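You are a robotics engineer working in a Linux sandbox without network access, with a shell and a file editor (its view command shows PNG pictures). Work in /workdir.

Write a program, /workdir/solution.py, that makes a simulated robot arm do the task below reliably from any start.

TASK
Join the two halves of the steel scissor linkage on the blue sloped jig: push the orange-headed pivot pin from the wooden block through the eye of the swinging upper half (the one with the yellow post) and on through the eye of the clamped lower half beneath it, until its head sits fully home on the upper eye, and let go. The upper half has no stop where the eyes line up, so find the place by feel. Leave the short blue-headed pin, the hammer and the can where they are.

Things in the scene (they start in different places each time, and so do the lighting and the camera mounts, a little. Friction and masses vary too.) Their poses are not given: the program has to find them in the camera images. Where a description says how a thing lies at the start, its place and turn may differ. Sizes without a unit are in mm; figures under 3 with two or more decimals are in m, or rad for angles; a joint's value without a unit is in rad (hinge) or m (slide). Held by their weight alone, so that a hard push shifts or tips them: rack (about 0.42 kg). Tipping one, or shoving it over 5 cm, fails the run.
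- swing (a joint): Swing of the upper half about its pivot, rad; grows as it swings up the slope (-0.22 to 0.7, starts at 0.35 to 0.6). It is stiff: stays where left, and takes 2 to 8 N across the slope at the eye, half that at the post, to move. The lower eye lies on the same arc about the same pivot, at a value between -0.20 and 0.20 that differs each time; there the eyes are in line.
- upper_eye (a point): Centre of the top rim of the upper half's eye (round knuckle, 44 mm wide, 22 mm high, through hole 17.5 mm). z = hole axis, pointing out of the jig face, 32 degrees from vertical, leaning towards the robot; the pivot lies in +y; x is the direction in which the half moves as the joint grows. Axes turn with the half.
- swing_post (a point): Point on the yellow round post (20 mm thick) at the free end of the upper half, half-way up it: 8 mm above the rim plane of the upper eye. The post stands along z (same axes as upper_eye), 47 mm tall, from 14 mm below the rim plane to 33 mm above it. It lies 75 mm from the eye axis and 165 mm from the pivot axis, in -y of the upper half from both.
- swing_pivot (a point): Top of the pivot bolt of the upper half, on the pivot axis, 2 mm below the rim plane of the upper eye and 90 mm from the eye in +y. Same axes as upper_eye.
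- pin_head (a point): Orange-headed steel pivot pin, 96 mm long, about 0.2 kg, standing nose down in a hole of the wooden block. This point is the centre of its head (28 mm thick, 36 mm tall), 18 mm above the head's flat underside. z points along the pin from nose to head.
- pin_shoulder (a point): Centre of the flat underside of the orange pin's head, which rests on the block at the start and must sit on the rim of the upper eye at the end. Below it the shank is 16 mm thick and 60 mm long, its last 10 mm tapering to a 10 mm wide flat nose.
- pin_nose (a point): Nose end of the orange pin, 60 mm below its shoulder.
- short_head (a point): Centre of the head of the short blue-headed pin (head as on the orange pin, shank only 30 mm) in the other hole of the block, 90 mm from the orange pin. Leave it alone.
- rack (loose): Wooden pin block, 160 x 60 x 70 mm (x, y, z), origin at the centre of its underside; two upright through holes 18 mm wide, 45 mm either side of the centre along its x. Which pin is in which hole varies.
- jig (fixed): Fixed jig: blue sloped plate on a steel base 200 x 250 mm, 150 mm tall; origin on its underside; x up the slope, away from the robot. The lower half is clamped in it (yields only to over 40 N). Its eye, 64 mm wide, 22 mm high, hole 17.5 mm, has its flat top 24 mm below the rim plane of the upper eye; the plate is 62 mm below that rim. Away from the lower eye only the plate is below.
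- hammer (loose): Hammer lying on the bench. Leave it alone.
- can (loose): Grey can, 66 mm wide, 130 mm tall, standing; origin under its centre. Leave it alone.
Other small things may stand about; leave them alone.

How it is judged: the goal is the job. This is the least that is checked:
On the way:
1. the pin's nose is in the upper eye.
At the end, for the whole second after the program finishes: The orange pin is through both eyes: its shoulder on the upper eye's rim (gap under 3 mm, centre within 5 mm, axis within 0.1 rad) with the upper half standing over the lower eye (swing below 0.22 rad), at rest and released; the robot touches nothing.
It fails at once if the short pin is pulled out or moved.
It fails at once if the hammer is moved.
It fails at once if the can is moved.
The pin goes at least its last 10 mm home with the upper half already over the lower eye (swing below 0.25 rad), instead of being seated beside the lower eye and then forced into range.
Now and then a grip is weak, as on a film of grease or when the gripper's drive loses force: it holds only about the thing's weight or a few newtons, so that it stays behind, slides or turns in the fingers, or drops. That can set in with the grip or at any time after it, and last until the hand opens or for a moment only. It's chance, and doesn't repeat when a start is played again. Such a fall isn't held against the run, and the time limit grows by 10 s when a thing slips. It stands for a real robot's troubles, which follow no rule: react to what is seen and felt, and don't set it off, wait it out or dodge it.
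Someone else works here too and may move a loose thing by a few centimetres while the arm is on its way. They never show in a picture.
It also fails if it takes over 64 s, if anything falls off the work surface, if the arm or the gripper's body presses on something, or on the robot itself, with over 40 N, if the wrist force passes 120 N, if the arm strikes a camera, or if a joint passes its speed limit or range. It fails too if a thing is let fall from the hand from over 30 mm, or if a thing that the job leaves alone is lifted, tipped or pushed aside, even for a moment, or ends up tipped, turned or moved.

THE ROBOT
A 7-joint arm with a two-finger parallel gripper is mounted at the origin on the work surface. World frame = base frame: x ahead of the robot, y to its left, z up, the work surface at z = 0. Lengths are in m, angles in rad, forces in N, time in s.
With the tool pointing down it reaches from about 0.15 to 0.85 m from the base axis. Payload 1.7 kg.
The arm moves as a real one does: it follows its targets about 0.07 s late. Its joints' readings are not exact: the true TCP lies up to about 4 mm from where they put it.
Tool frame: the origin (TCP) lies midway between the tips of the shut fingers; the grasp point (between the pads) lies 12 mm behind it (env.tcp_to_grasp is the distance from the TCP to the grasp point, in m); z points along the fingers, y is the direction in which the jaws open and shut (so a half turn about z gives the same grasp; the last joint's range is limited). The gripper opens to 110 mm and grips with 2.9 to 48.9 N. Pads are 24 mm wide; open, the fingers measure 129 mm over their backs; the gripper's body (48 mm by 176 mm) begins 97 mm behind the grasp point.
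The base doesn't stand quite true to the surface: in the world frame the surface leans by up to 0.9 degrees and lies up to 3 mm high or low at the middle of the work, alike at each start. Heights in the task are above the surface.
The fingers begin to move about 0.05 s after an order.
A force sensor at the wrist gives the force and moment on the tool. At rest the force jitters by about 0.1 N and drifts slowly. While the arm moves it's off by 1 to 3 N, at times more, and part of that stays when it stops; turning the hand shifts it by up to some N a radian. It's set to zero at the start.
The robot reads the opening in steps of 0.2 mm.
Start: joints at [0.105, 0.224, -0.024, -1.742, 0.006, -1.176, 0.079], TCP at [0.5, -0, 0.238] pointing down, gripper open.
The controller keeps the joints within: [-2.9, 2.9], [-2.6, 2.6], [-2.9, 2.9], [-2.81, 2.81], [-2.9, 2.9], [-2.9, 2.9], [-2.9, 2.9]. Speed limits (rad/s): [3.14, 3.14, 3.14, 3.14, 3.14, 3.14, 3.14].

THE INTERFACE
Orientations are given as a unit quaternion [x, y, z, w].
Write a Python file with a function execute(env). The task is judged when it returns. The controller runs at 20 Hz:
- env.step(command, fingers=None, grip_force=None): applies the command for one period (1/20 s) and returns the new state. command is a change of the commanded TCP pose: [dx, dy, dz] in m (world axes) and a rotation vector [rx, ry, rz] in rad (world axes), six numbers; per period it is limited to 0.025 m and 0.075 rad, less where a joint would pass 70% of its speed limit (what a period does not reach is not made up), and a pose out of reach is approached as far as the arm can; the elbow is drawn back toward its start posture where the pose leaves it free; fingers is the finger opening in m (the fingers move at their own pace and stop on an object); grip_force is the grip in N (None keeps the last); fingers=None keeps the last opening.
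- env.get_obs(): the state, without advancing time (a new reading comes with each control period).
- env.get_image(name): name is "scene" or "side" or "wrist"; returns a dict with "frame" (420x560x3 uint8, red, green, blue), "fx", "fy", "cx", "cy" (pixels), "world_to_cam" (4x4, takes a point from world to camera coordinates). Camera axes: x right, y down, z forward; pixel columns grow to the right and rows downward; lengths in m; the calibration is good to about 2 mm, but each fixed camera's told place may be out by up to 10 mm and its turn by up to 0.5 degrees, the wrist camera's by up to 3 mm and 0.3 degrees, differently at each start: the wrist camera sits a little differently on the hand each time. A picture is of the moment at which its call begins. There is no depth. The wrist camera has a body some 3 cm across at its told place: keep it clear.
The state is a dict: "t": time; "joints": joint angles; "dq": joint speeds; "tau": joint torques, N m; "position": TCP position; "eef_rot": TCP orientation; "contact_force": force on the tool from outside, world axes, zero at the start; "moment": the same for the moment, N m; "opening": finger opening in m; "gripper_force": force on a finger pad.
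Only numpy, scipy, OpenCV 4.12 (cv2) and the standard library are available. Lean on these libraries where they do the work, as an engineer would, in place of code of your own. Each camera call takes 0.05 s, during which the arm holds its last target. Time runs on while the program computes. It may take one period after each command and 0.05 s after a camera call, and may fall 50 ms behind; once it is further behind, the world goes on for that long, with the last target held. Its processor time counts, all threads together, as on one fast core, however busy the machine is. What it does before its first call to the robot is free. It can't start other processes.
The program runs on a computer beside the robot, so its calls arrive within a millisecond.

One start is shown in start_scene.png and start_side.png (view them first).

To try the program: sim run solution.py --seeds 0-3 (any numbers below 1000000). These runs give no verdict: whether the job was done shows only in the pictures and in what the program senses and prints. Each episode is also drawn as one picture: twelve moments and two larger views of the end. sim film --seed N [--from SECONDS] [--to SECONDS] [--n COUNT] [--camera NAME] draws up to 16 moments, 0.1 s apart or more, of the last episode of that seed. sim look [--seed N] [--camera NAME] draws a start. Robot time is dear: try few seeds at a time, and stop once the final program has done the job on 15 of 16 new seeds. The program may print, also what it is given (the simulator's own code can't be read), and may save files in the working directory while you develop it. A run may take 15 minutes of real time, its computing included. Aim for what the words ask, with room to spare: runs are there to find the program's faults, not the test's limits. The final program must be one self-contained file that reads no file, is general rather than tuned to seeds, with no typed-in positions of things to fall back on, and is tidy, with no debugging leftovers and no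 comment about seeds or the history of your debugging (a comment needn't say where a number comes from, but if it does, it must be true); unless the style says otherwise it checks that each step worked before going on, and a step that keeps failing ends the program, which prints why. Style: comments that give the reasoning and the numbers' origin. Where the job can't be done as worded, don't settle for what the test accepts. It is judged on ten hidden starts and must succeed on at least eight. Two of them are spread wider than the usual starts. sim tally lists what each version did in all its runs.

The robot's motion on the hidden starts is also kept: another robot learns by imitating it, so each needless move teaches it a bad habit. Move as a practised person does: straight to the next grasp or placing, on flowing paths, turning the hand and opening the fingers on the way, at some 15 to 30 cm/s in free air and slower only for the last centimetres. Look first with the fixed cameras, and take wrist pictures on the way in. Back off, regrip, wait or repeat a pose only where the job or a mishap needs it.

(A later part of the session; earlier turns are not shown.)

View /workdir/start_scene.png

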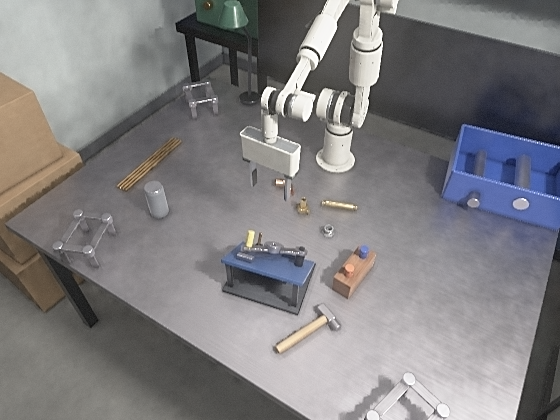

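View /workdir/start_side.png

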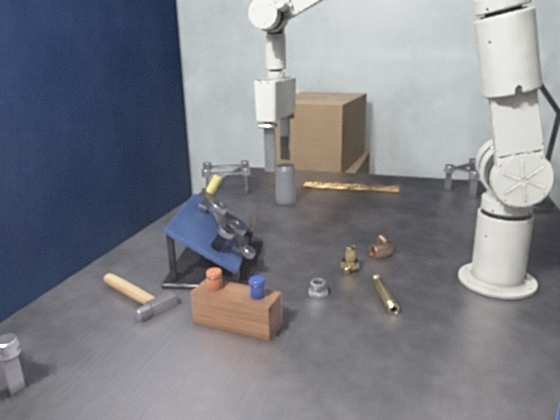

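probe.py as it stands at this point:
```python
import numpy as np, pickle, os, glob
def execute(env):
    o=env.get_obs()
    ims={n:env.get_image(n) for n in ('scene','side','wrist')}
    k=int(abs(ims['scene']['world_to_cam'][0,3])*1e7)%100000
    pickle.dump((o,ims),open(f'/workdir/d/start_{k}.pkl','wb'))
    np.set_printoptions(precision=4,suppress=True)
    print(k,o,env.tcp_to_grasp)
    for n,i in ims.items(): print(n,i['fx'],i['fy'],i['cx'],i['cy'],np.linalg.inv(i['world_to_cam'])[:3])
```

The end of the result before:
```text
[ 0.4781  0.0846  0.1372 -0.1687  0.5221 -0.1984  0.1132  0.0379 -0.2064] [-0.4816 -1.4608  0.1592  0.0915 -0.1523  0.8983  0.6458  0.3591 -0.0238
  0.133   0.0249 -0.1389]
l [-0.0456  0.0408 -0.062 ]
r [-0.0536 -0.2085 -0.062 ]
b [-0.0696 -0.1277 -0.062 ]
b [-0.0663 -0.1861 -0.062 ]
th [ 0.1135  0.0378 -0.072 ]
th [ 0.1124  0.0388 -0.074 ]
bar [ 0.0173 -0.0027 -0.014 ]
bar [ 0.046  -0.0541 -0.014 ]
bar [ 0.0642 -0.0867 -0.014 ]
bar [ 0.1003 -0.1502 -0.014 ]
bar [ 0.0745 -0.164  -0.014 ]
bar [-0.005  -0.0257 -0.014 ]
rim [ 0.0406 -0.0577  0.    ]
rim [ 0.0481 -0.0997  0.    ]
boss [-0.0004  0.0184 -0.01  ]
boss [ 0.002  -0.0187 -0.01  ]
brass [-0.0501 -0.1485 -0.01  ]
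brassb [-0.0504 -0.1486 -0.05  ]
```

```bash
cd /workdir; cat > col.py <<'E'
import cv2,numpy as np,pickle
D=[pickle.load(open(f'd/s{i}.pkl','rb'))[1] for i in range(8)]
rows=[]
for i in (0,1,4,5,6):
  r=[]
  for a in (D[i]['side']['frame'][140:370,120:350],D[i]['scene']['frame'][150:380,170:400]):
    f=cv2.GaussianBlur(a.astype(np.float32),(0,0),.8);R,G,B=f.transpose(2,0,1);S=R+G+B+30
    r.append(a[:,:,::-1])
    for m in ((B-R)/S,(R-G-0.6*np.abs(G-B))/S*1.5,(G-B-1.0*np.abs(R-G))/S*1.5):
      r.append(cv2.applyColorMap(np.clip(m/.3*255,0,255).astype(np.uint8),cv2.COLORMAP_JET))
  rows.append(np.hstack(r))
cv2.imwrite('m.png',np.vstack(rows))
E
python3 col.py
```

View /workdir/m.png

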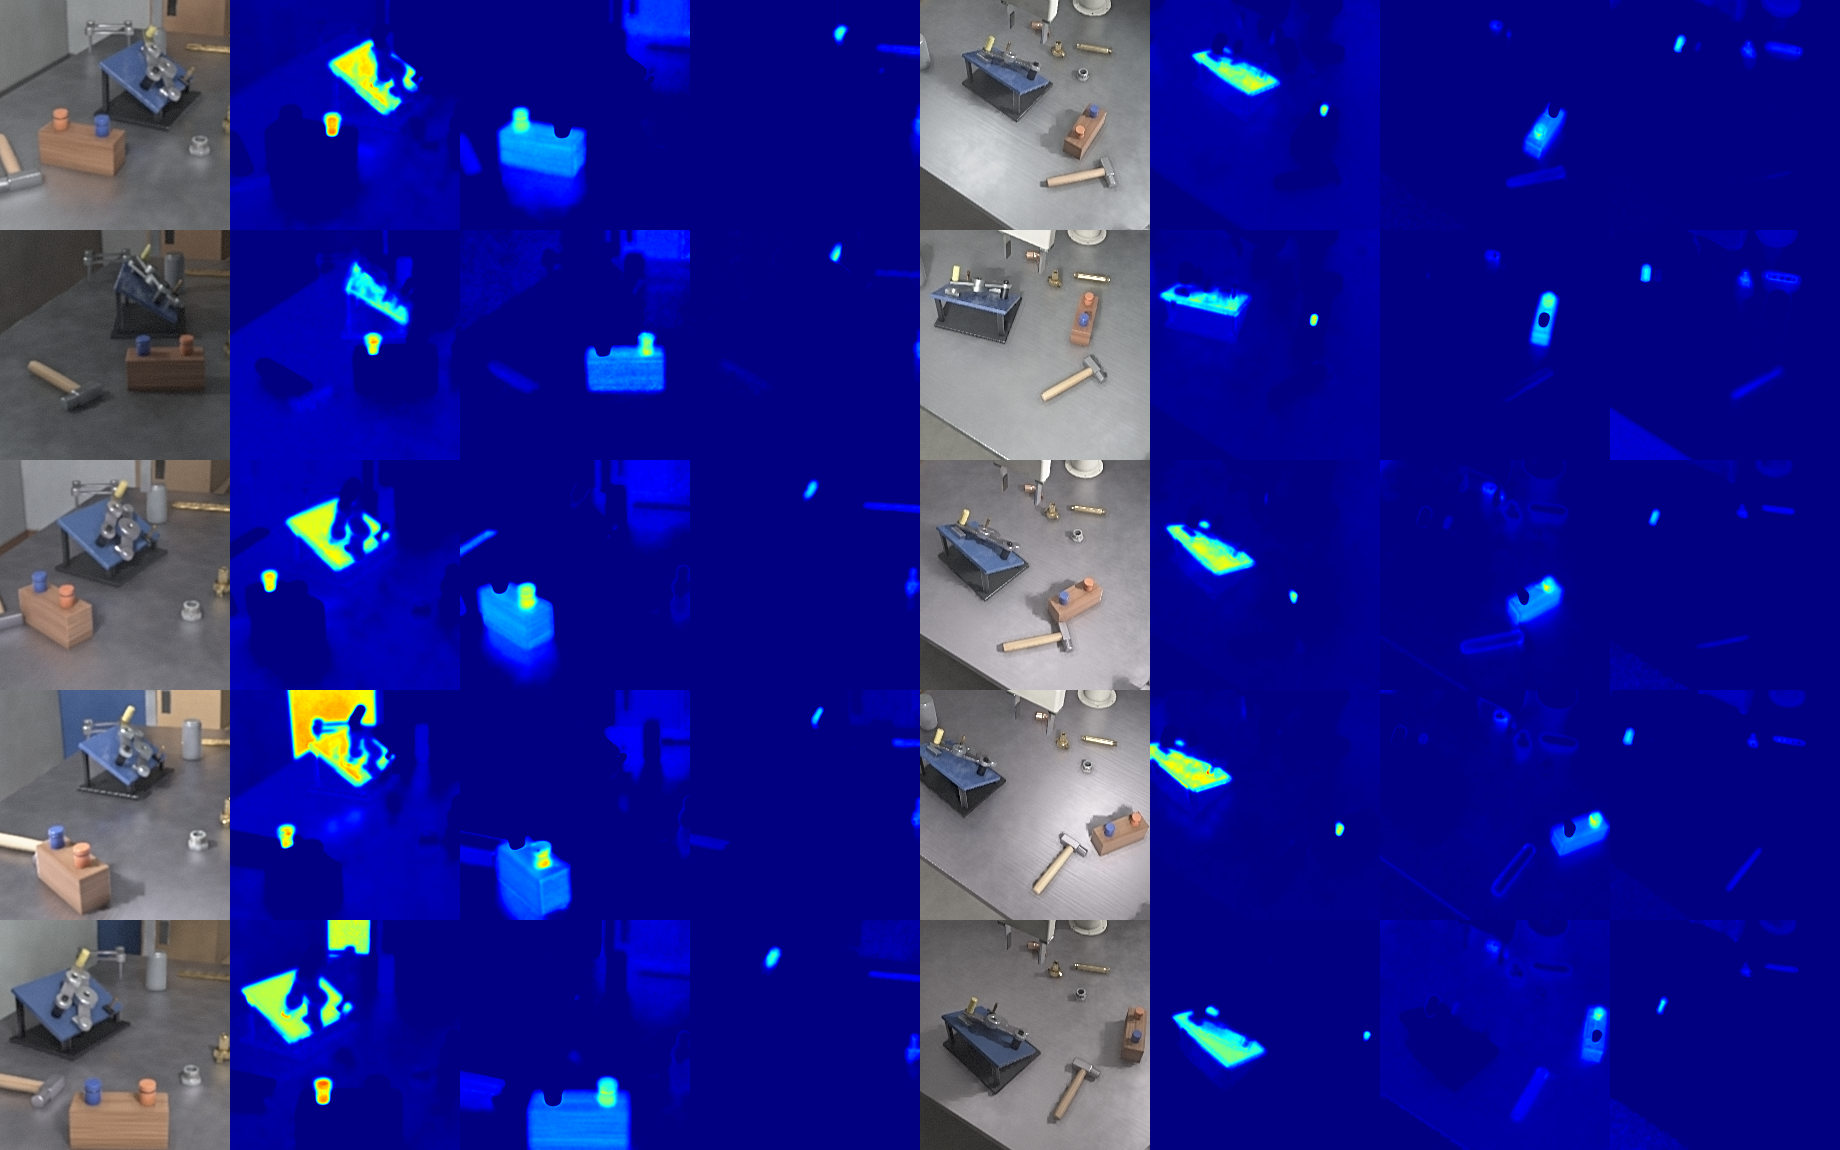

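```bash
cd /workdir; cat > p1.py <<'E'
import cv2
import numpy as np
from scipy.optimize import least_squares
from scipy.spatial.transform import Rotation
cv2.setNumThreads(1)
SLOPE=np.radians(32); EYE_ARM=.09; POST_ARM=.165
PIVOT_HEIGHT=.137
PLATE_X=(-.068,.113);PLATE_Y=(-.207,.039);PLATE_Z=-.062
HEAD_Z=.088
def unit(v): return v/np.linalg.norm(v,axis=-1,keepdims=True)
def face_axes(yaw): return Rotation.from_euler('ZY',[yaw,-SLOPE]).as_matrix()
def along_bar(swing,r,z=0.): return np.array([r*np.sin(swing),-r*np.cos(swing),z])
def sample(img,uv):
    m=uv.reshape(-1,uv.shape[-2],2).astype(np.float32)
    return cv2.remap(img,m,None,cv2.INTER_LINEAR).reshape(uv.shape[:-1]+img.shape[2:])
class View:
    def __init__(s,shot):
        s.rgb=shot['frame'].astype(np.float32)
        s.f=np.array([shot['fx'],shot['fy']]);s.c=np.array([shot['cx'],shot['cy']])
        T=np.linalg.inv(shot['world_to_cam']);s.R=T[:3,:3];s.o=T[:3,3];s.maps={}
    def project(s,P):
        q=(P-s.o)@s.R
        return q[...,:2]/np.maximum(q[...,2:],1e-3)*s.f+s.c
    def ray(s,uv): return unit(s.R@np.append((uv-s.c)/s.f,1))
    def colour(s,n):
        if n not in s.maps:
            r,g,b=cv2.split(cv2.GaussianBlur(s.rgb,(0,0),.8))
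            m=b-r if n=='blue' else 1.5*(r-g-.6*np.abs(g-b)) if n=='orange' else 1.5*(g-b-np.abs(r-g))
            s.maps[n]=np.maximum(m/(r+g+b+30),0)
        return s.maps[n]
    def spots(s,n):
        m=s.colour(n)
        d=cv2.GaussianBlur(m,(0,0),2.)-cv2.blur(m,(25,25))
        v,u=np.nonzero((d==cv2.dilate(d,np.ones((11,11),np.uint8)))&(d>.015))
        k=np.argsort(-d[v,u])[:25]
        return [(np.array([u[i],v[i]],float),d[v[i],u[i]]) for i in k]
def find_spots(views,n):
    a,b=views;out=[]
    B=[(uv,w,b.ray(uv)) for uv,w in b.spots(n)]
    for ua,wa in a.spots(n):
        ra=a.ray(ua)
        for ub,wb,rb in B:
            c=ra@rb;d=b.o-a.o
            ta=(d@ra-c*(d@rb))/(1-c*c);tb=ta*c-d@rb
            pa,pb=a.o+ta*ra,b.o+tb*rb;p=(pa+pb)/2
            if np.linalg.norm(pa-pb)<.035 and .15<np.hypot(*p[:2])<.95: out.append((np.sqrt(wa*wb),p,(ua,ub)))
    return sorted(out,key=lambda s:-s[0])
def find_pins(views):
    O,B=[[s for s in find_spots(views,n) if abs(s[1][2]-HEAD_Z)<.03] for n in('orange','blue')]
    pr=[(o[0]*b[0],o[1],b[1]) for o in O for b in B if abs(np.linalg.norm(o[1]-b[1])-.09)<.015]
    return max(pr,key=lambda s:s[0])[1:] if pr else None
def find_jig(views):
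    C=np.array([[PLATE_X[i],PLATE_Y[j],PLATE_Z-k] for i in(0,1) for j in(0,1) for k in (0,.01)])
    best=(0,None)
    t=np.linspace(.05,.95,12)[:,None,None]
    for w,p,pix in [s for s in find_spots(views,'yellow') if abs(s[1][2]-.185)<.04][:2]:
        def score(yaw,s):
            R=face_axes(yaw);piv=p-R@along_bar(s,POST_ARM,.01);tot=0
            for v,uv in zip(views,pix):
                h=cv2.convexHull((v.project(C@R.T+piv)+uv-v.project(p)).astype(np.float32))[:,0]
                e=np.roll(h,-1,0)-h;L=np.linalg.norm(e,axis=1);nn=e[:,::-1]*[1,-1]/L[:,None]
                q=h+t*e;m=v.colour('blue')
                tot+=((sample(m,q-2.5*nn)-sample(m,q+2.5*nn)).mean(0)@L)/L.sum()
            return tot,np.r_[piv,yaw,s]
        b=max((score(y,s) for y in np.arange(-.9,.91,.06) for s in (.37,.44,.51,.58)),key=lambda s:s[0])
        y0,s0=b[1][3:]
        b=max((score(y0+y,s0+s) for y in np.arange(-.045,.05,.015) for s in np.arange(-.045,.05,.015)),key=lambda s:s[0])
        if b[0]>best[0]:best=b
    return best
E
cat > t1.py <<'E'
from p1 import *
import pickle,time
np.set_printoptions(precision=4,suppress=True)
out=[]
for i in range(8):
    d=pickle.load(open(f'd/s{i}.pkl','rb'))[1]
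    t=time.process_time();V=[View(d[n]) for n in('scene','side')]
    a=find_pins(V);t1=time.process_time();s,j=find_jig(V);print(i,a,s,j,round(t1-t,3),round(time.process_time()-t1,3))
E
python3 t1.py
```

```text
0 (array([0.6265, 0.2789, 0.0929]), array([0.5236, 0.2837, 0.0831])) 0.12707195 [ 0.4996  0.0483  0.1292 -0.06    0.54  ] 0.094 0.106
1 (array([0.4022, 0.1923, 0.0937]), array([0.4847, 0.2151, 0.0922])) 0.094789855 [ 0.5055 -0.0615  0.1295  0.345   0.4   ] 0.054 0.06
2 (array([0.6144, 0.3241, 0.0991]), array([0.5226, 0.2849, 0.0853])) 0.15469363 [ 0.5734  0.0947  0.1355 -0.24    0.4   ] 0.037 0.054
3 (array([0.4018, 0.3218, 0.0731]), array([0.3095, 0.3345, 0.0849])) 0.1569178 [0.542  0.002  0.1341 0.03   0.415 ] 0.044 0.054
4 (array([0.5883, 0.2929, 0.095 ]), array([0.6569, 0.2562, 0.0802])) 0.15098238 [ 0.6039  0.0258  0.1325 -0.285   0.51  ] 0.047 0.052
5 (array([0.5195, 0.3841, 0.0746]), array([0.5969, 0.3417, 0.0802])) 0.13776895 [ 0.6257 -0.0993  0.1263 -0.135   0.565 ] 0.043 0.052
6 (array([0.4066, 0.3658, 0.1009]), array([0.4813, 0.3974, 0.0802])) 0.13250384 [ 0.6913  0.1069  0.1393 -0.24    0.51  ] 0.043 0.055
7 (array([0.5321, 0.2529, 0.08  ]), array([0.4379, 0.2827, 0.0921])) 0.1293448 [ 0.4768  0.0966  0.1463 -0.165   0.51  ] 0.035 0.083
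```

```bash
cd /workdir; cat p1.py > probe.py; cat >> probe.py <<'E'
import pickle
def execute(env):
    np.set_printoptions(precision=4,suppress=True)
    sh={n:env.get_image(n) for n in('scene','side')}
    k=int(abs(sh['scene']['world_to_cam'][0,3])*1e7)%100000
    V=[View(sh[n]) for n in('scene','side')]
    pin,blue=find_pins(V);_,j=find_jig(V)
    o=env.get_obs();S=dict(p=o['position'].copy(),R=Rotation.from_quat(o['eef_rot']));log=[];shots=[]
    def go(p,R,T,f=None):
        p0,R0=S['p'],S['R'];rv=(Rotation.from_matrix(R)*R0.inv()).as_rotvec();n=int(T*20)
        for i in range(1,n+4):
            u=min(i/n,1);u=u*u*(3-2*u);q=p0+u*(p-p0);Q=Rotation.from_rotvec(u*rv)*R0
            o=env.step(np.r_[q-S['p'],(Q*S['R'].inv()).as_rotvec()],fingers=f);S['p'],S['R']=q,Q;log.append((q,Q.as_quat(),o))
        print(round(o['t'],2),o['position']-p,(Rotation.from_quat(o['eef_rot'])*Q.inv()).as_rotvec(),o['contact_force'],o['joints'])
        shots.append((o,env.get_image('wrist')))
    def tool(z,x):
        x=unit(x-z*(x@z));return np.column_stack([x,np.cross(z,x),z])
    F=face_axes(j[3]);n=F[:,2];bar=F@along_bar(.25,1)
    Rj=tool(-n,bar);Rp=tool(np.array([0,0,-1.]),bar);up=np.array([0,0,1.])
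    pin[2]=.088
    go(pin+.13*up,Rp,1.8,.06);go(pin+.05*up,Rp,.6)
    eye=j[:3]+F@along_bar(j[4],.09)
    go(pin+.17*up,Rp,.6)
    go(eye+.13*n+.05*F[:,1],Rj,1.5,.028);go(eye+.10*n,Rj,.6);go(eye+.05*n+.05*F[:,1],Rj,.6,.11)
    go(eye+.12*n-.04*F[:,0],tool(-n,F[:,0]),1.6)
    pickle.dump((j,pin,shots,log),open(f'/workdir/d/v_{k}.pkl','wb'))
E
sim run probe.py --seeds 1; sim run probe.py --seeds 5-6; cd d; mv v_98141.pkl v1.pkl; mv v_94493.pkl v5.pkl; mv v_26910.pkl v6.pkl; cd ..; python3 -c "
import cv2,numpy as np,pickle
cv2.imwrite('m.png',np.hstack([np.vstack([pickle.load(open(f'd/v{i}.pkl','rb'))[2][k][1]['frame'][:,:,::-1] for k in (1,3,4,6)]) for i in (1,5,6)]))"
```

View /workdir/m.png

```text
seed 1: ran (10.16 s, 0.06 s of it while the program computed)
  peaks (forces smoothed over 0.04 s; joint_speed as a share of its limit): {'wrist_N': 1.46, 'joint_speed': 0.5}
  printed:
    2.11 [0.0001 0.0008 0.0008] [ 0.0012 -0.0012  0.0014] [-1.3941  0.1409 -0.1921] [ 0.5383  0.1311  0.0043 -1.9052 -0.0001 -1.1037  1.5537]
    2.91 [-0.0006 -0.0008 -0.0009] [-0.0021  0.0021  0.0001] [-1.494  -0.2173 -0.1069] [ 0.5531  0.2319 -0.0142 -2.0091  0.0032 -0.9035  1.5497]
    3.71 [0.0006 0.0006 0.0013] [ 0.0027 -0.003  -0.    ] [-1.2077 -0.0283 -0.4215] [ 0.5617  0.0992 -0.0225 -1.838   0.0032 -1.2005  1.5507]
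    5.41 [-0.0012 -0.0018 -0.0008] [-0.0013  0.0015 -0.0033] [-2.0786 -0.5255 -1.3529] [ 0.0544  0.0252 -0.4264 -2.0016  0.5447 -0.7525  0.275 ]
    6.21 [ 0.0004  0.     -0.0002] [ 0.001   0.0003 -0.0002] [-1.9337  0.1054 -0.5072] [-0.1461  0.1511 -0.3313 -1.9369  0.6647 -0.7683  0.0927]
    7.01 [0.0002 0.001  0.0001] [ 0.0008 -0.0002  0.0012] [-1.6677 -0.2972 -0.5521] [-0.1265  0.1493 -0.2011 -2.0488  0.6827 -0.5986  0.1505]
    8.81 [-0.0004 -0.0001 -0.0006] [ 0.0005  0.0006 -0.0013] [-0.0203  0.3642  0.2565] [-0.4247  0.061  -0.1149 -2.0346  0.6351 -0.7757 -1.2828]
seed 1 drawn, picture: /workdir/pics/film_9_1.png
1 run
seed 5: ran (10.1 s)
  peaks (forces smoothed over 0.04 s; joint_speed as a share of its limit): {'wrist_N': 1.5, 'joint_speed': 0.57}
  printed:
    2.05 [0.0001 0.0005 0.0006] [ 0.001  -0.0009  0.0003] [ 1.197  -0.6668 -0.0801] [ 0.7123  0.5199 -0.0153 -1.3654  0.0082 -1.2549  2.1888]
    2.85 [-0.0004 -0.0005 -0.001 ] [-0.0015  0.0017 -0.0001] [ 1.0927 -0.5529  0.0007] [ 0.7012  0.5831  0.0012 -1.468  -0.0008 -1.0928  2.1952]
    3.65 [0.0006 0.0004 0.0016] [ 0.0023 -0.0027 -0.0001] [ 0.983  -0.1757 -0.4006] [ 0.683   0.488   0.0297 -1.312  -0.0143 -1.3383  2.2051]
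    5.35 [-0.001   0.0001 -0.0001] [-0.0008  0.0012 -0.0021] [ 0.3725  0.2445 -0.3927] [ 0.0835  0.1541 -0.2342 -1.9033  0.0694 -0.5317  1.27  ]
    6.15 [-0.0008  0.0015 -0.0012] [ 0.0007  0.0021 -0.0007] [ 0.1645 -0.3364  0.0369] [-0.1     0.2151 -0.1611 -1.8839  0.1966 -0.4992  1.0625]
    6.95 [ 0.0001  0.0026 -0.0006] [-0.      0.0009  0.0017] [ 0.3561 -0.0171 -0.5629] [ 0.0005  0.3025 -0.1525 -1.8972  0.1175 -0.3894  1.2259]
    8.75 [-0.0006  0.0009  0.0005] [-0.0011 -0.0012 -0.0008] [-0.1252 -0.0811 -0.2756] [-0.3231  0.0936  0.078  -2.0319  0.115  -0.462  -0.2005]
seed 6: ran (10.1 s)
  peaks (forces smoothed over 0.04 s; joint_speed as a share of its limit): {'wrist_N': 1.49, 'joint_speed': 0.63}
  printed:
    2.05 [-0.0002  0.0005  0.0007] [ 0.0015 -0.0008  0.0012] [ 0.2535 -1.4864 -0.1675] [ 0.7993  0.3226  0.0144 -1.6589 -0.0045 -1.1585  2.4112]
    2.85 [-0.0001 -0.0008 -0.001 ] [-0.0022  0.0015 -0.0005] [ 0.3713 -1.8099 -0.2256] [ 0.8036  0.4061  0.0074 -1.7563 -0.0041 -0.9818  2.4107]
    3.65 [0.0003 0.0006 0.0015] [ 0.0029 -0.0022 -0.    ] [ 0.3721 -1.798  -0.2526] [ 0.8005  0.2925  0.0122 -1.5977 -0.0033 -1.2478  2.4108]
    5.35 [-0.0001 -0.0019  0.0006] [-0.0004 -0.0004 -0.0026] [ 0.5411 -1.7157  0.7702] [ 0.5246  0.2794 -0.2335 -1.7696 -0.3712 -0.6493  2.1247]
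    6.15 [-0.0001 -0.0015 -0.0004] [-0.0006  0.0007 -0.0021] [ 0.5599 -1.3297  0.8138] [ 0.42    0.291  -0.229  -1.8197 -0.331  -0.556   2.0191]
    6.95 [-0.0001  0.001  -0.0015] [-0.0007  0.0023  0.0015] [ 0.6313 -1.4677  1.2114] [ 0.4695  0.4237 -0.2302 -1.7595 -0.363  -0.5063  2.1187]
    8.75 [0.0006 0.0001 0.0014] [ 0.0006 -0.003   0.0005] [ 0.3178 -0.0467  0.8261] [ 0.3185  0.1805 -0.0521 -1.9624 -0.4954 -0.5524  0.8756]
seed 5 drawn, picture: /workdir/pics/film_11_5.png
seed 6 drawn, picture: /workdir/pics/film_11_6.png
2 run
```

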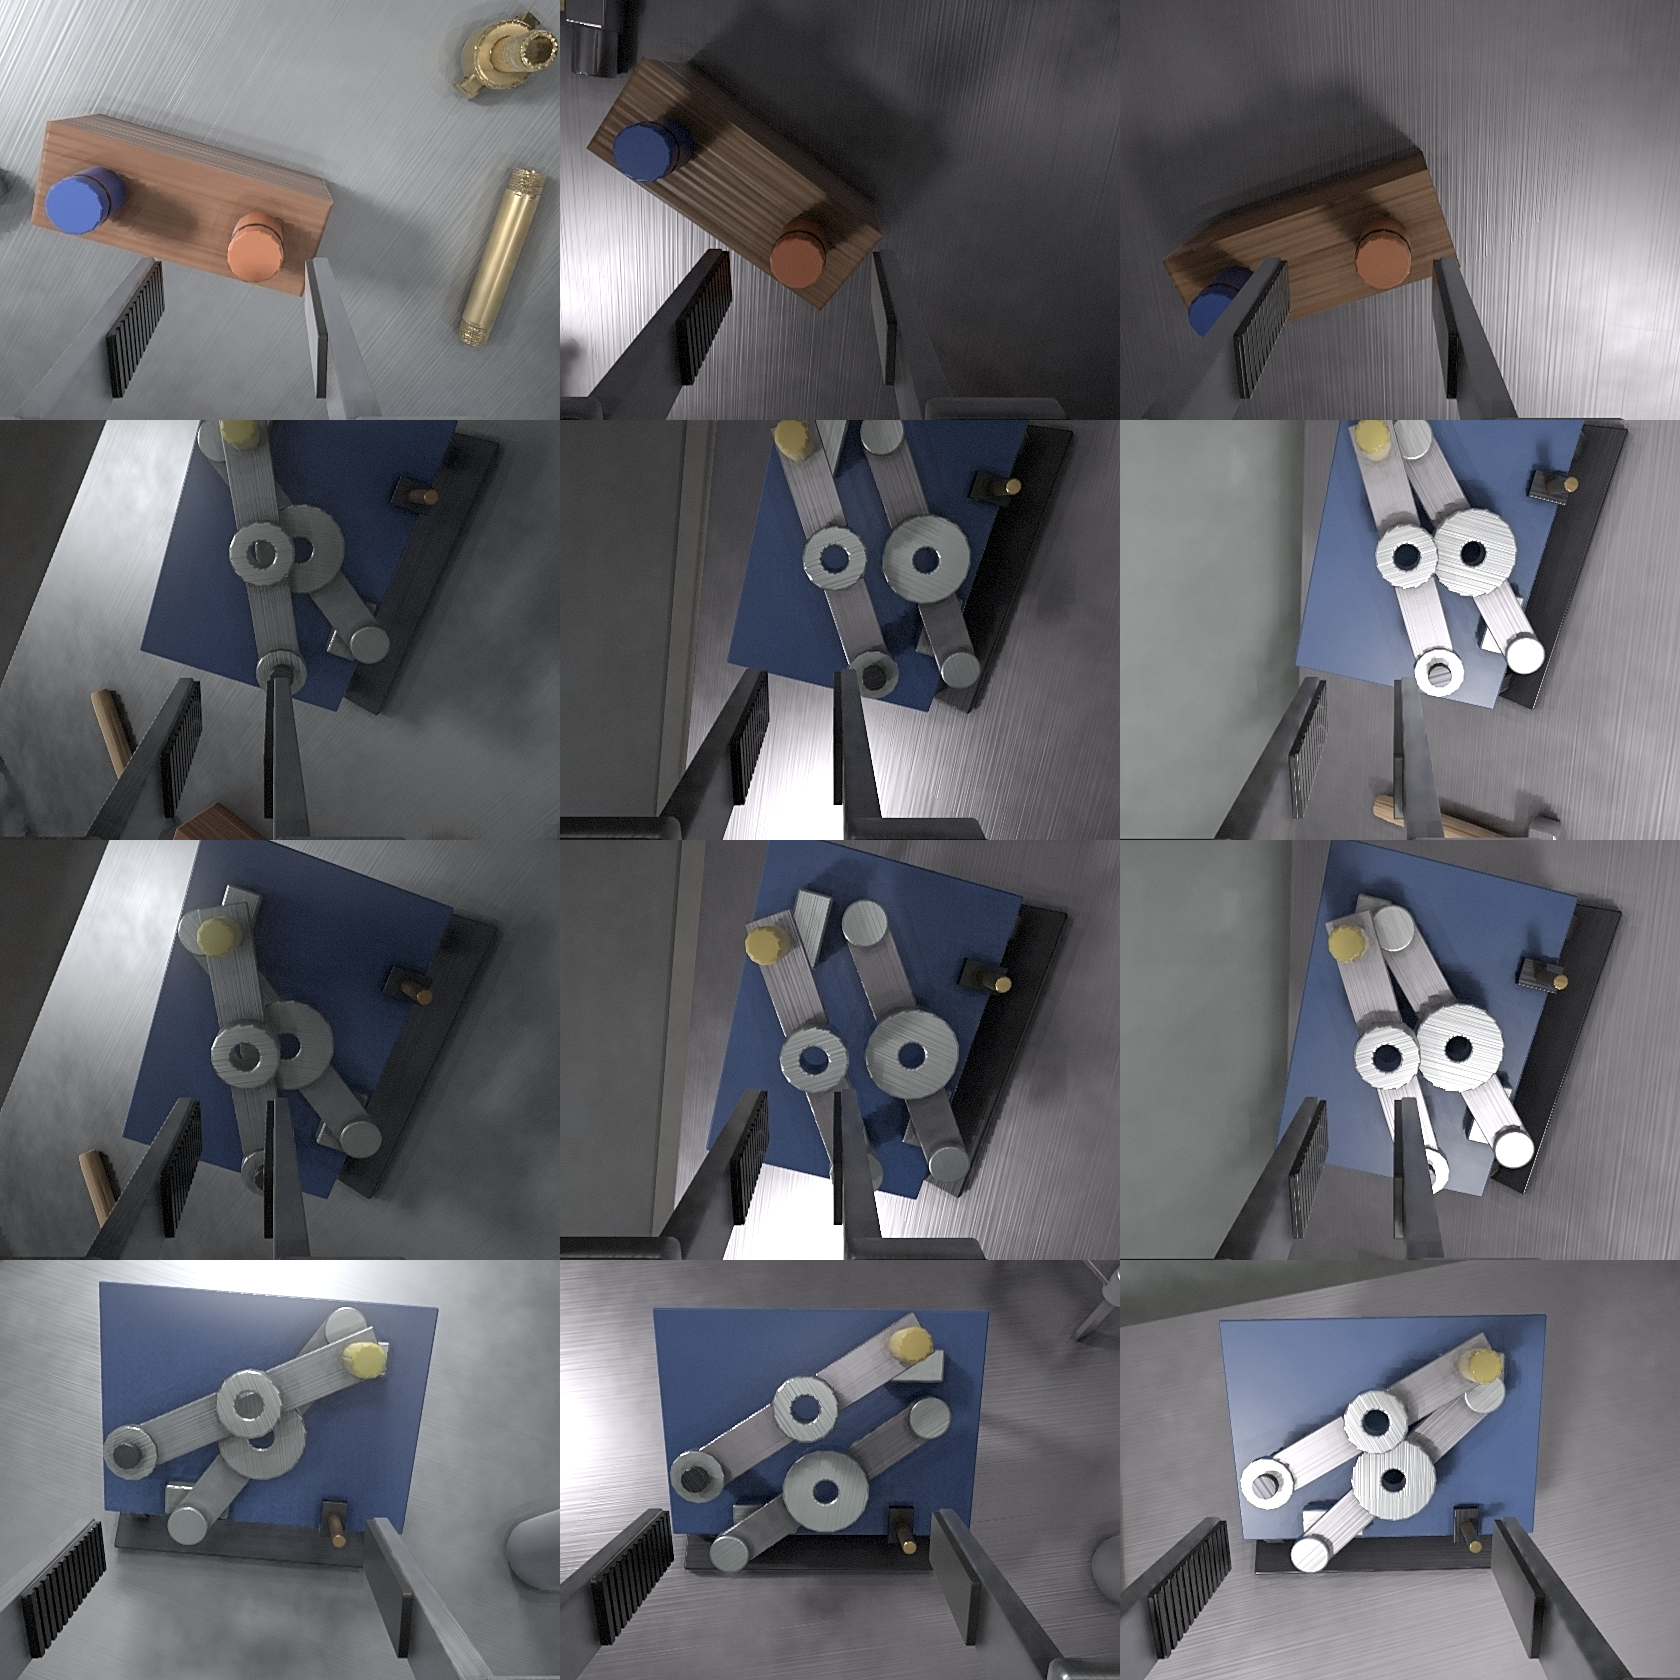

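```bash
cd /workdir; cat p1.py > p2.py; cat >> p2.py <<'E'
def rotation(v): return cv2.Rodrigues(np.asarray(v,float))[0]
def gradients(view):
    if 'grad' not in view.maps:
        r,g,b=cv2.split(cv2.GaussianBlur(view.rgb,(0,0),.8));t=r+g+b+30
        ch=cv2.merge([np.log(t+30),4*(b-r)/t,6*(r-g)/t])
        view.maps['grad']=[cv2.Sobel(ch,cv2.CV_32F,i,1-i,scale=1/8) for i in(1,0)]
    return view.maps['grad']
def edge_strength(view,uv,n):
    gx,gy=(sample(g,uv) for g in gradients(view))
    nx,ny=n[...,:1],n[...,1:]
    return np.maximum(np.linalg.norm(gx*nx+gy*ny,axis=-1)-np.linalg.norm(gx*ny-gy*nx,axis=-1),0)
def support(view,uv,n):
    e=edge_strength(view,uv,n);return e/(e+.05)
def circle(c,r,n,axes=np.eye(3)):
    a=np.arange(n)*2*np.pi/n
    a=np.stack([a,a+1e-3])[...,None]
    return c+r*(np.cos(a)*axes[:,0]+np.sin(a)*axes[:,1])
def line(a,b,n):
    t=(np.arange(n)+.5)/n
    return a+np.stack([t,t+1e-3])[...,None]*np.subtract(b,a)
def join(*c): return np.concatenate(c,axis=1)
def outline(view,M):
    uv=view.project(M);return uv[0],unit(uv[1]-uv[0])[:,::-1]*[1,-1]
def fit_edges(view,model,x0,sigma,reaches,seen=None,prior=None):
    x=np.array(x0,float);prior=x.copy() if prior is None else prior;sigma=np.array(sigma)
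    for reach in reaches:
        uv,n=outline(view,model(x))
        d=np.arange(-reach,reach+.1,.5)
        e=edge_strength(view,uv+d[:,None,None]*n,n)
        k=(e*np.exp(-.5*(d/reach)**2)[:,None]*((e>=np.roll(e,1,0))&(e>=np.roll(e,-1,0))))[1:-1].argmax(0)+1;i=np.arange(len(uv))
        a,b,c=e[k-1,i],e[k,i],e[k+1,i]
        ok=(b>.02)&(b>=a)&(b>=c)
        vis=np.ones(len(uv),bool) if seen is None else seen
        ok&=vis
        off=d[k]+.25*(c-a)/np.maximum(2*b-a-c,1e-6)
        tgt=(uv+off[:,None]*n)[ok];n=n[ok]
        def res(z):
            r=((view.project(model(prior+z*sigma)[0][ok])-tgt)*n).sum(1)
            return np.r_[np.sign(r)*np.sqrt(np.log1p((r/.8)**2)),z]
        s=least_squares(res,(x-prior)/sigma,method='trf',max_nfev=4);x=prior+s.x*sigma
    return x,(np.abs(s.fun[:-len(x)])<1).sum()/max(vis.sum(),1)
def draw(view,M,img,sc,col=(0,255,0),seen=None):
    uv=view.project(M[0])
    if seen is not None: uv=uv[seen]
    for p in uv: cv2.circle(img,tuple(np.round(((p+.5)*sc-.5)*16).astype(int)),16,col,-1,cv2.LINE_AA,4)
def big(view,sc): return cv2.resize((255*(view.rgb[:,:,::-1]/255)**.75).astype(np.uint8),None,fx=sc,fy=sc,interpolation=cv2.INTER_CUBIC)
E
cat > t2.py <<'E'
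from p2 import *
import pickle
np.set_printoptions(precision=2,suppress=True,linewidth=150)
ims=[]
for i in range(8):
    o,d=pickle.load(open(f'd/s{i}.pkl','rb'));v=View(d['wrist']);R=Rotation.from_quat(o['eef_rot']).as_matrix()
    def model(x):
        h=o['opening']/2;L=x[3];w=x[4];t=x[5]
        return (join(*[c for y in(-h,h) for c in(line([-w,y,t],[w,y,t],14),line([-w,y,t],[-w,y,-L],20),line([w,y,t],[w,y,-L],20),line([-w,y,-L],[w,y,-L],14))])-x[:3])@R.T+o['position']
    x0=np.array([0,0,0,.05,.012,0])
    im=big(v,3);draw(v,model(x0),im,3,(0,0,255));ims.append(np.hstack([im[720:,50:400],im[720:,1050:1350]]))
cv2.imwrite('m.png',np.vstack([np.hstack(ims[i:i+3]) for i in(0,3,5)]))
E
python3 t2.py
```

View /workdir/m.png

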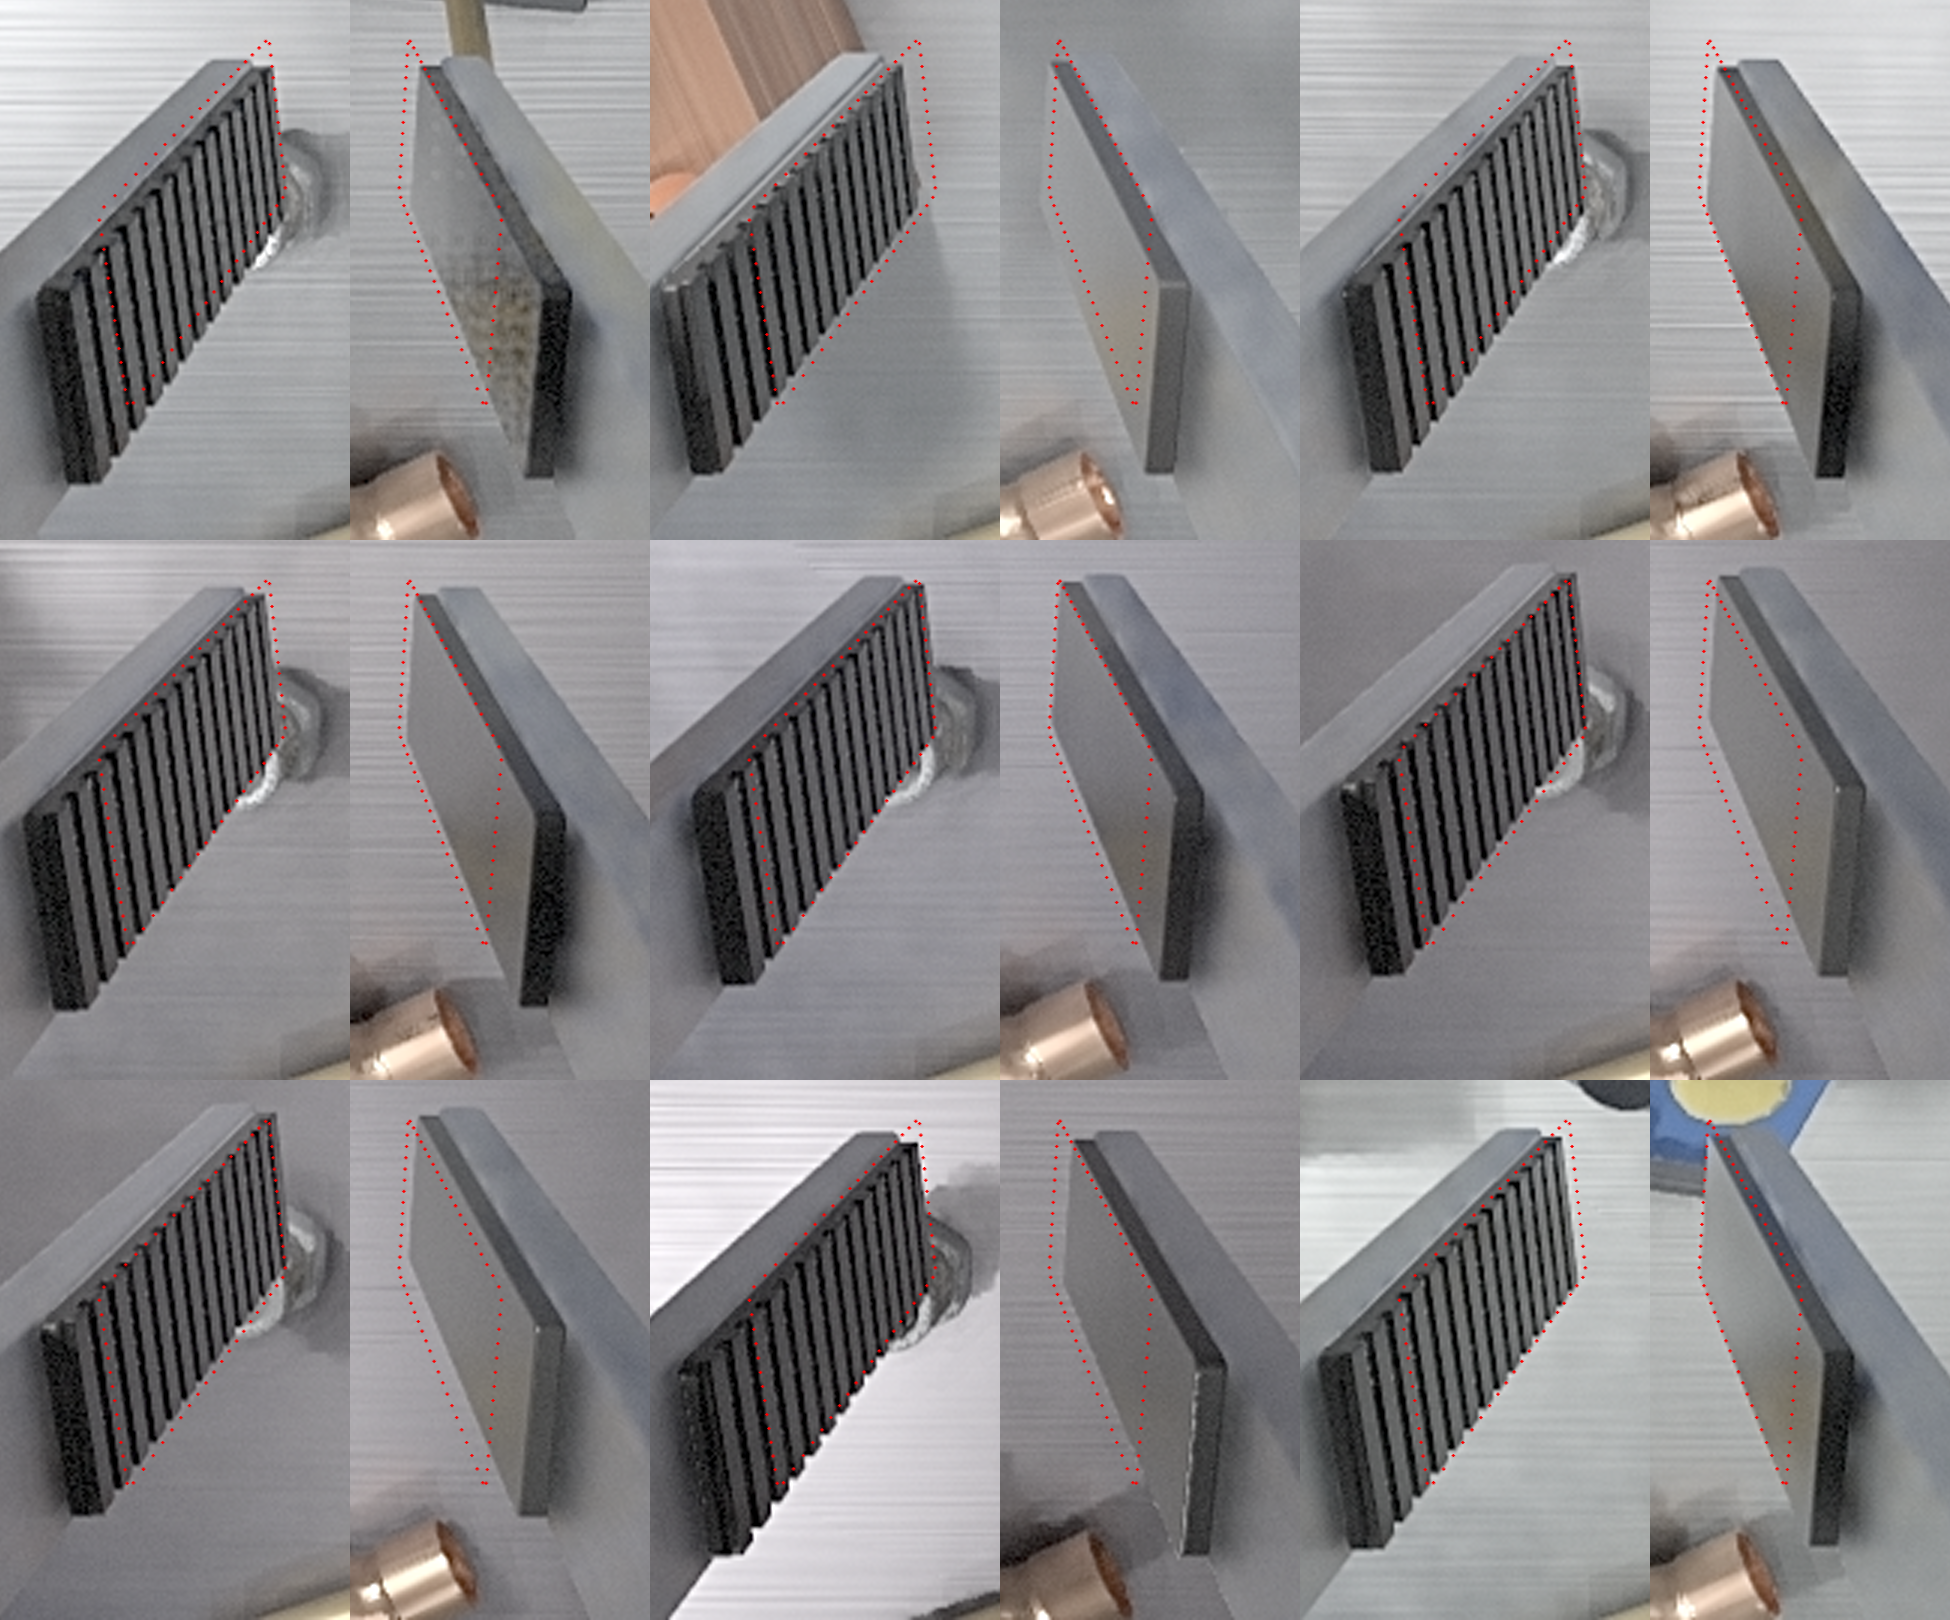

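```bash
cd /workdir; cat >> p2.py <<'E'
def grid(*axes): return np.stack(np.meshgrid(*axes,indexing='ij'),-1).reshape(-1,len(axes))
def best_shift(view,M,shifts):
    _,n=outline(view,M)
    s=support(view,view.project(M[0]+shifts[:,None]),n).mean(1);k=s.argmax();return s[k],shifts[k]
def pads(opening,g=(.061,.012,-.001,.0035,.0095,.013)):
    L,w,t,th,fb,fw=g;out=[]
    for s in(-1,1):
        y=s*opening/2;b=y+s*th;k=y+s*fb
        out+=[line([-w,y,t],[w,y,t],8),line([-w,y,t],[-w,y,-L],8),line([w,b,t],[w,b,-L],8),line([-w,b,-L],[w,b,-L],8),
          line([-w,y,-L],[-w,b,-L],3),line([w,y,t],[w,b,t],3),line([fw,k,0],[fw,k,-L],8),line([fw,b,0],[fw,k,0],3)]
    return join(*out)
E
cat > t2.py <<'E'
from p2 import *
import pickle,time
np.set_printoptions(precision=2,suppress=True,linewidth=150)
ims=[];X=[]
S=[(lambda o,d:(o,d['wrist']))(*pickle.load(open(f'd/s{i}.pkl','rb'))) for i in range(8)]
S+=[pickle.load(open(f'd/v{i}.pkl','rb'))[2][k] for i in(1,5,6) for k in (1,6)]
for o,d in S:
    v=View(d);R=Rotation.from_quat(o['eef_rot']).as_matrix();t=time.process_time()
    model=lambda x:(pads(o['opening'],x[3:])+x[:3])@R.T+o['position']
    x0=np.array([0,0,0,.061,.012,-.001,.0035,.0095,.013])
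    a=np.arange(-.0042,.0043,.0006)
    s,sh=best_shift(v,model(x0),grid(a,a,np.arange(-.003,.0031,.001))@R.T);x1=x0.copy();x1[:3]=sh@R
    x,q=fit_edges(v,model,x1,[.003]*3+[.001,.0005,.0005,.0005,.0005,.0005],[3,2,2],prior=x0);X.append(x)
    print(round(s,2),x*1e3,round(q,2),round(time.process_time()-t,3))
    im=big(v,3);draw(v,model(x),im,3,(0,0,255));ims.append(np.hstack([im[720:,50:400],im[720:,1050:1350]]))
print(np.mean(X[:8],0)*1e3)
cv2.imwrite('m.png',np.vstack([np.hstack(ims[i:i+3]) for i in(0,5)]))
E
python3 t2.py
```

View /workdir/m.png

```text
0.49 [-3.34  1.33 -1.86 60.97 12.15 -1.14  3.04  9.51 13.04] 0.58 0.135
0.4 [-4.37 -4.21  3.32 60.12 11.64 -1.19  3.76  9.16 12.75] 0.55 0.115
0.46 [-3.24  1.04 -1.02 61.12 11.8  -0.97  2.55  9.29 12.8 ] 0.68 0.096
0.46 [-0.28  0.54 -3.36 62.16 11.35 -0.83  2.59  9.   12.29] 0.73 0.11
0.49 [-1.27  0.56  1.1  61.02 12.29 -1.03  2.93  9.51 13.12] 0.59 0.097
0.42 [ 1.77  1.1  -0.36 60.52 11.11 -0.96  2.77  9.31 12.39] 0.79 0.097
0.46 [-1.43  1.46 -3.27 62.22 11.48 -0.7   3.09  9.45 12.72] 0.54 0.094
0.48 [-0.74 -0.2  -2.66 61.05 11.27 -0.89  2.66  9.24 12.19] 0.73 0.094
0.46 [-2.03 -1.68 -1.64 61.31 10.99 -1.01  2.82  9.14 12.48] 0.76 0.106
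0.39 [-1.21 -1.58 -1.96 59.72 11.3  -1.08  3.34  9.07 11.98] 0.66 0.112
0.53 [ 1.23  1.11  1.11 59.05 11.21 -1.11  3.01  9.27 11.96] 0.85 0.103
0.5 [ 1.55  1.21 -0.13 61.49 11.28 -0.76  2.74  9.23 12.35] 0.74 0.105
0.52 [-1.35  1.41 -3.54 61.3  11.77 -0.95  2.8   9.63 12.9 ] 0.69 0.105
0.45 [-1.77  1.35 -3.12 60.84 11.9  -1.21  3.    9.45 13.05] 0.58 0.091
[-1.61  0.2  -1.01 61.15 11.64 -0.96  2.92  9.31 12.66]
```

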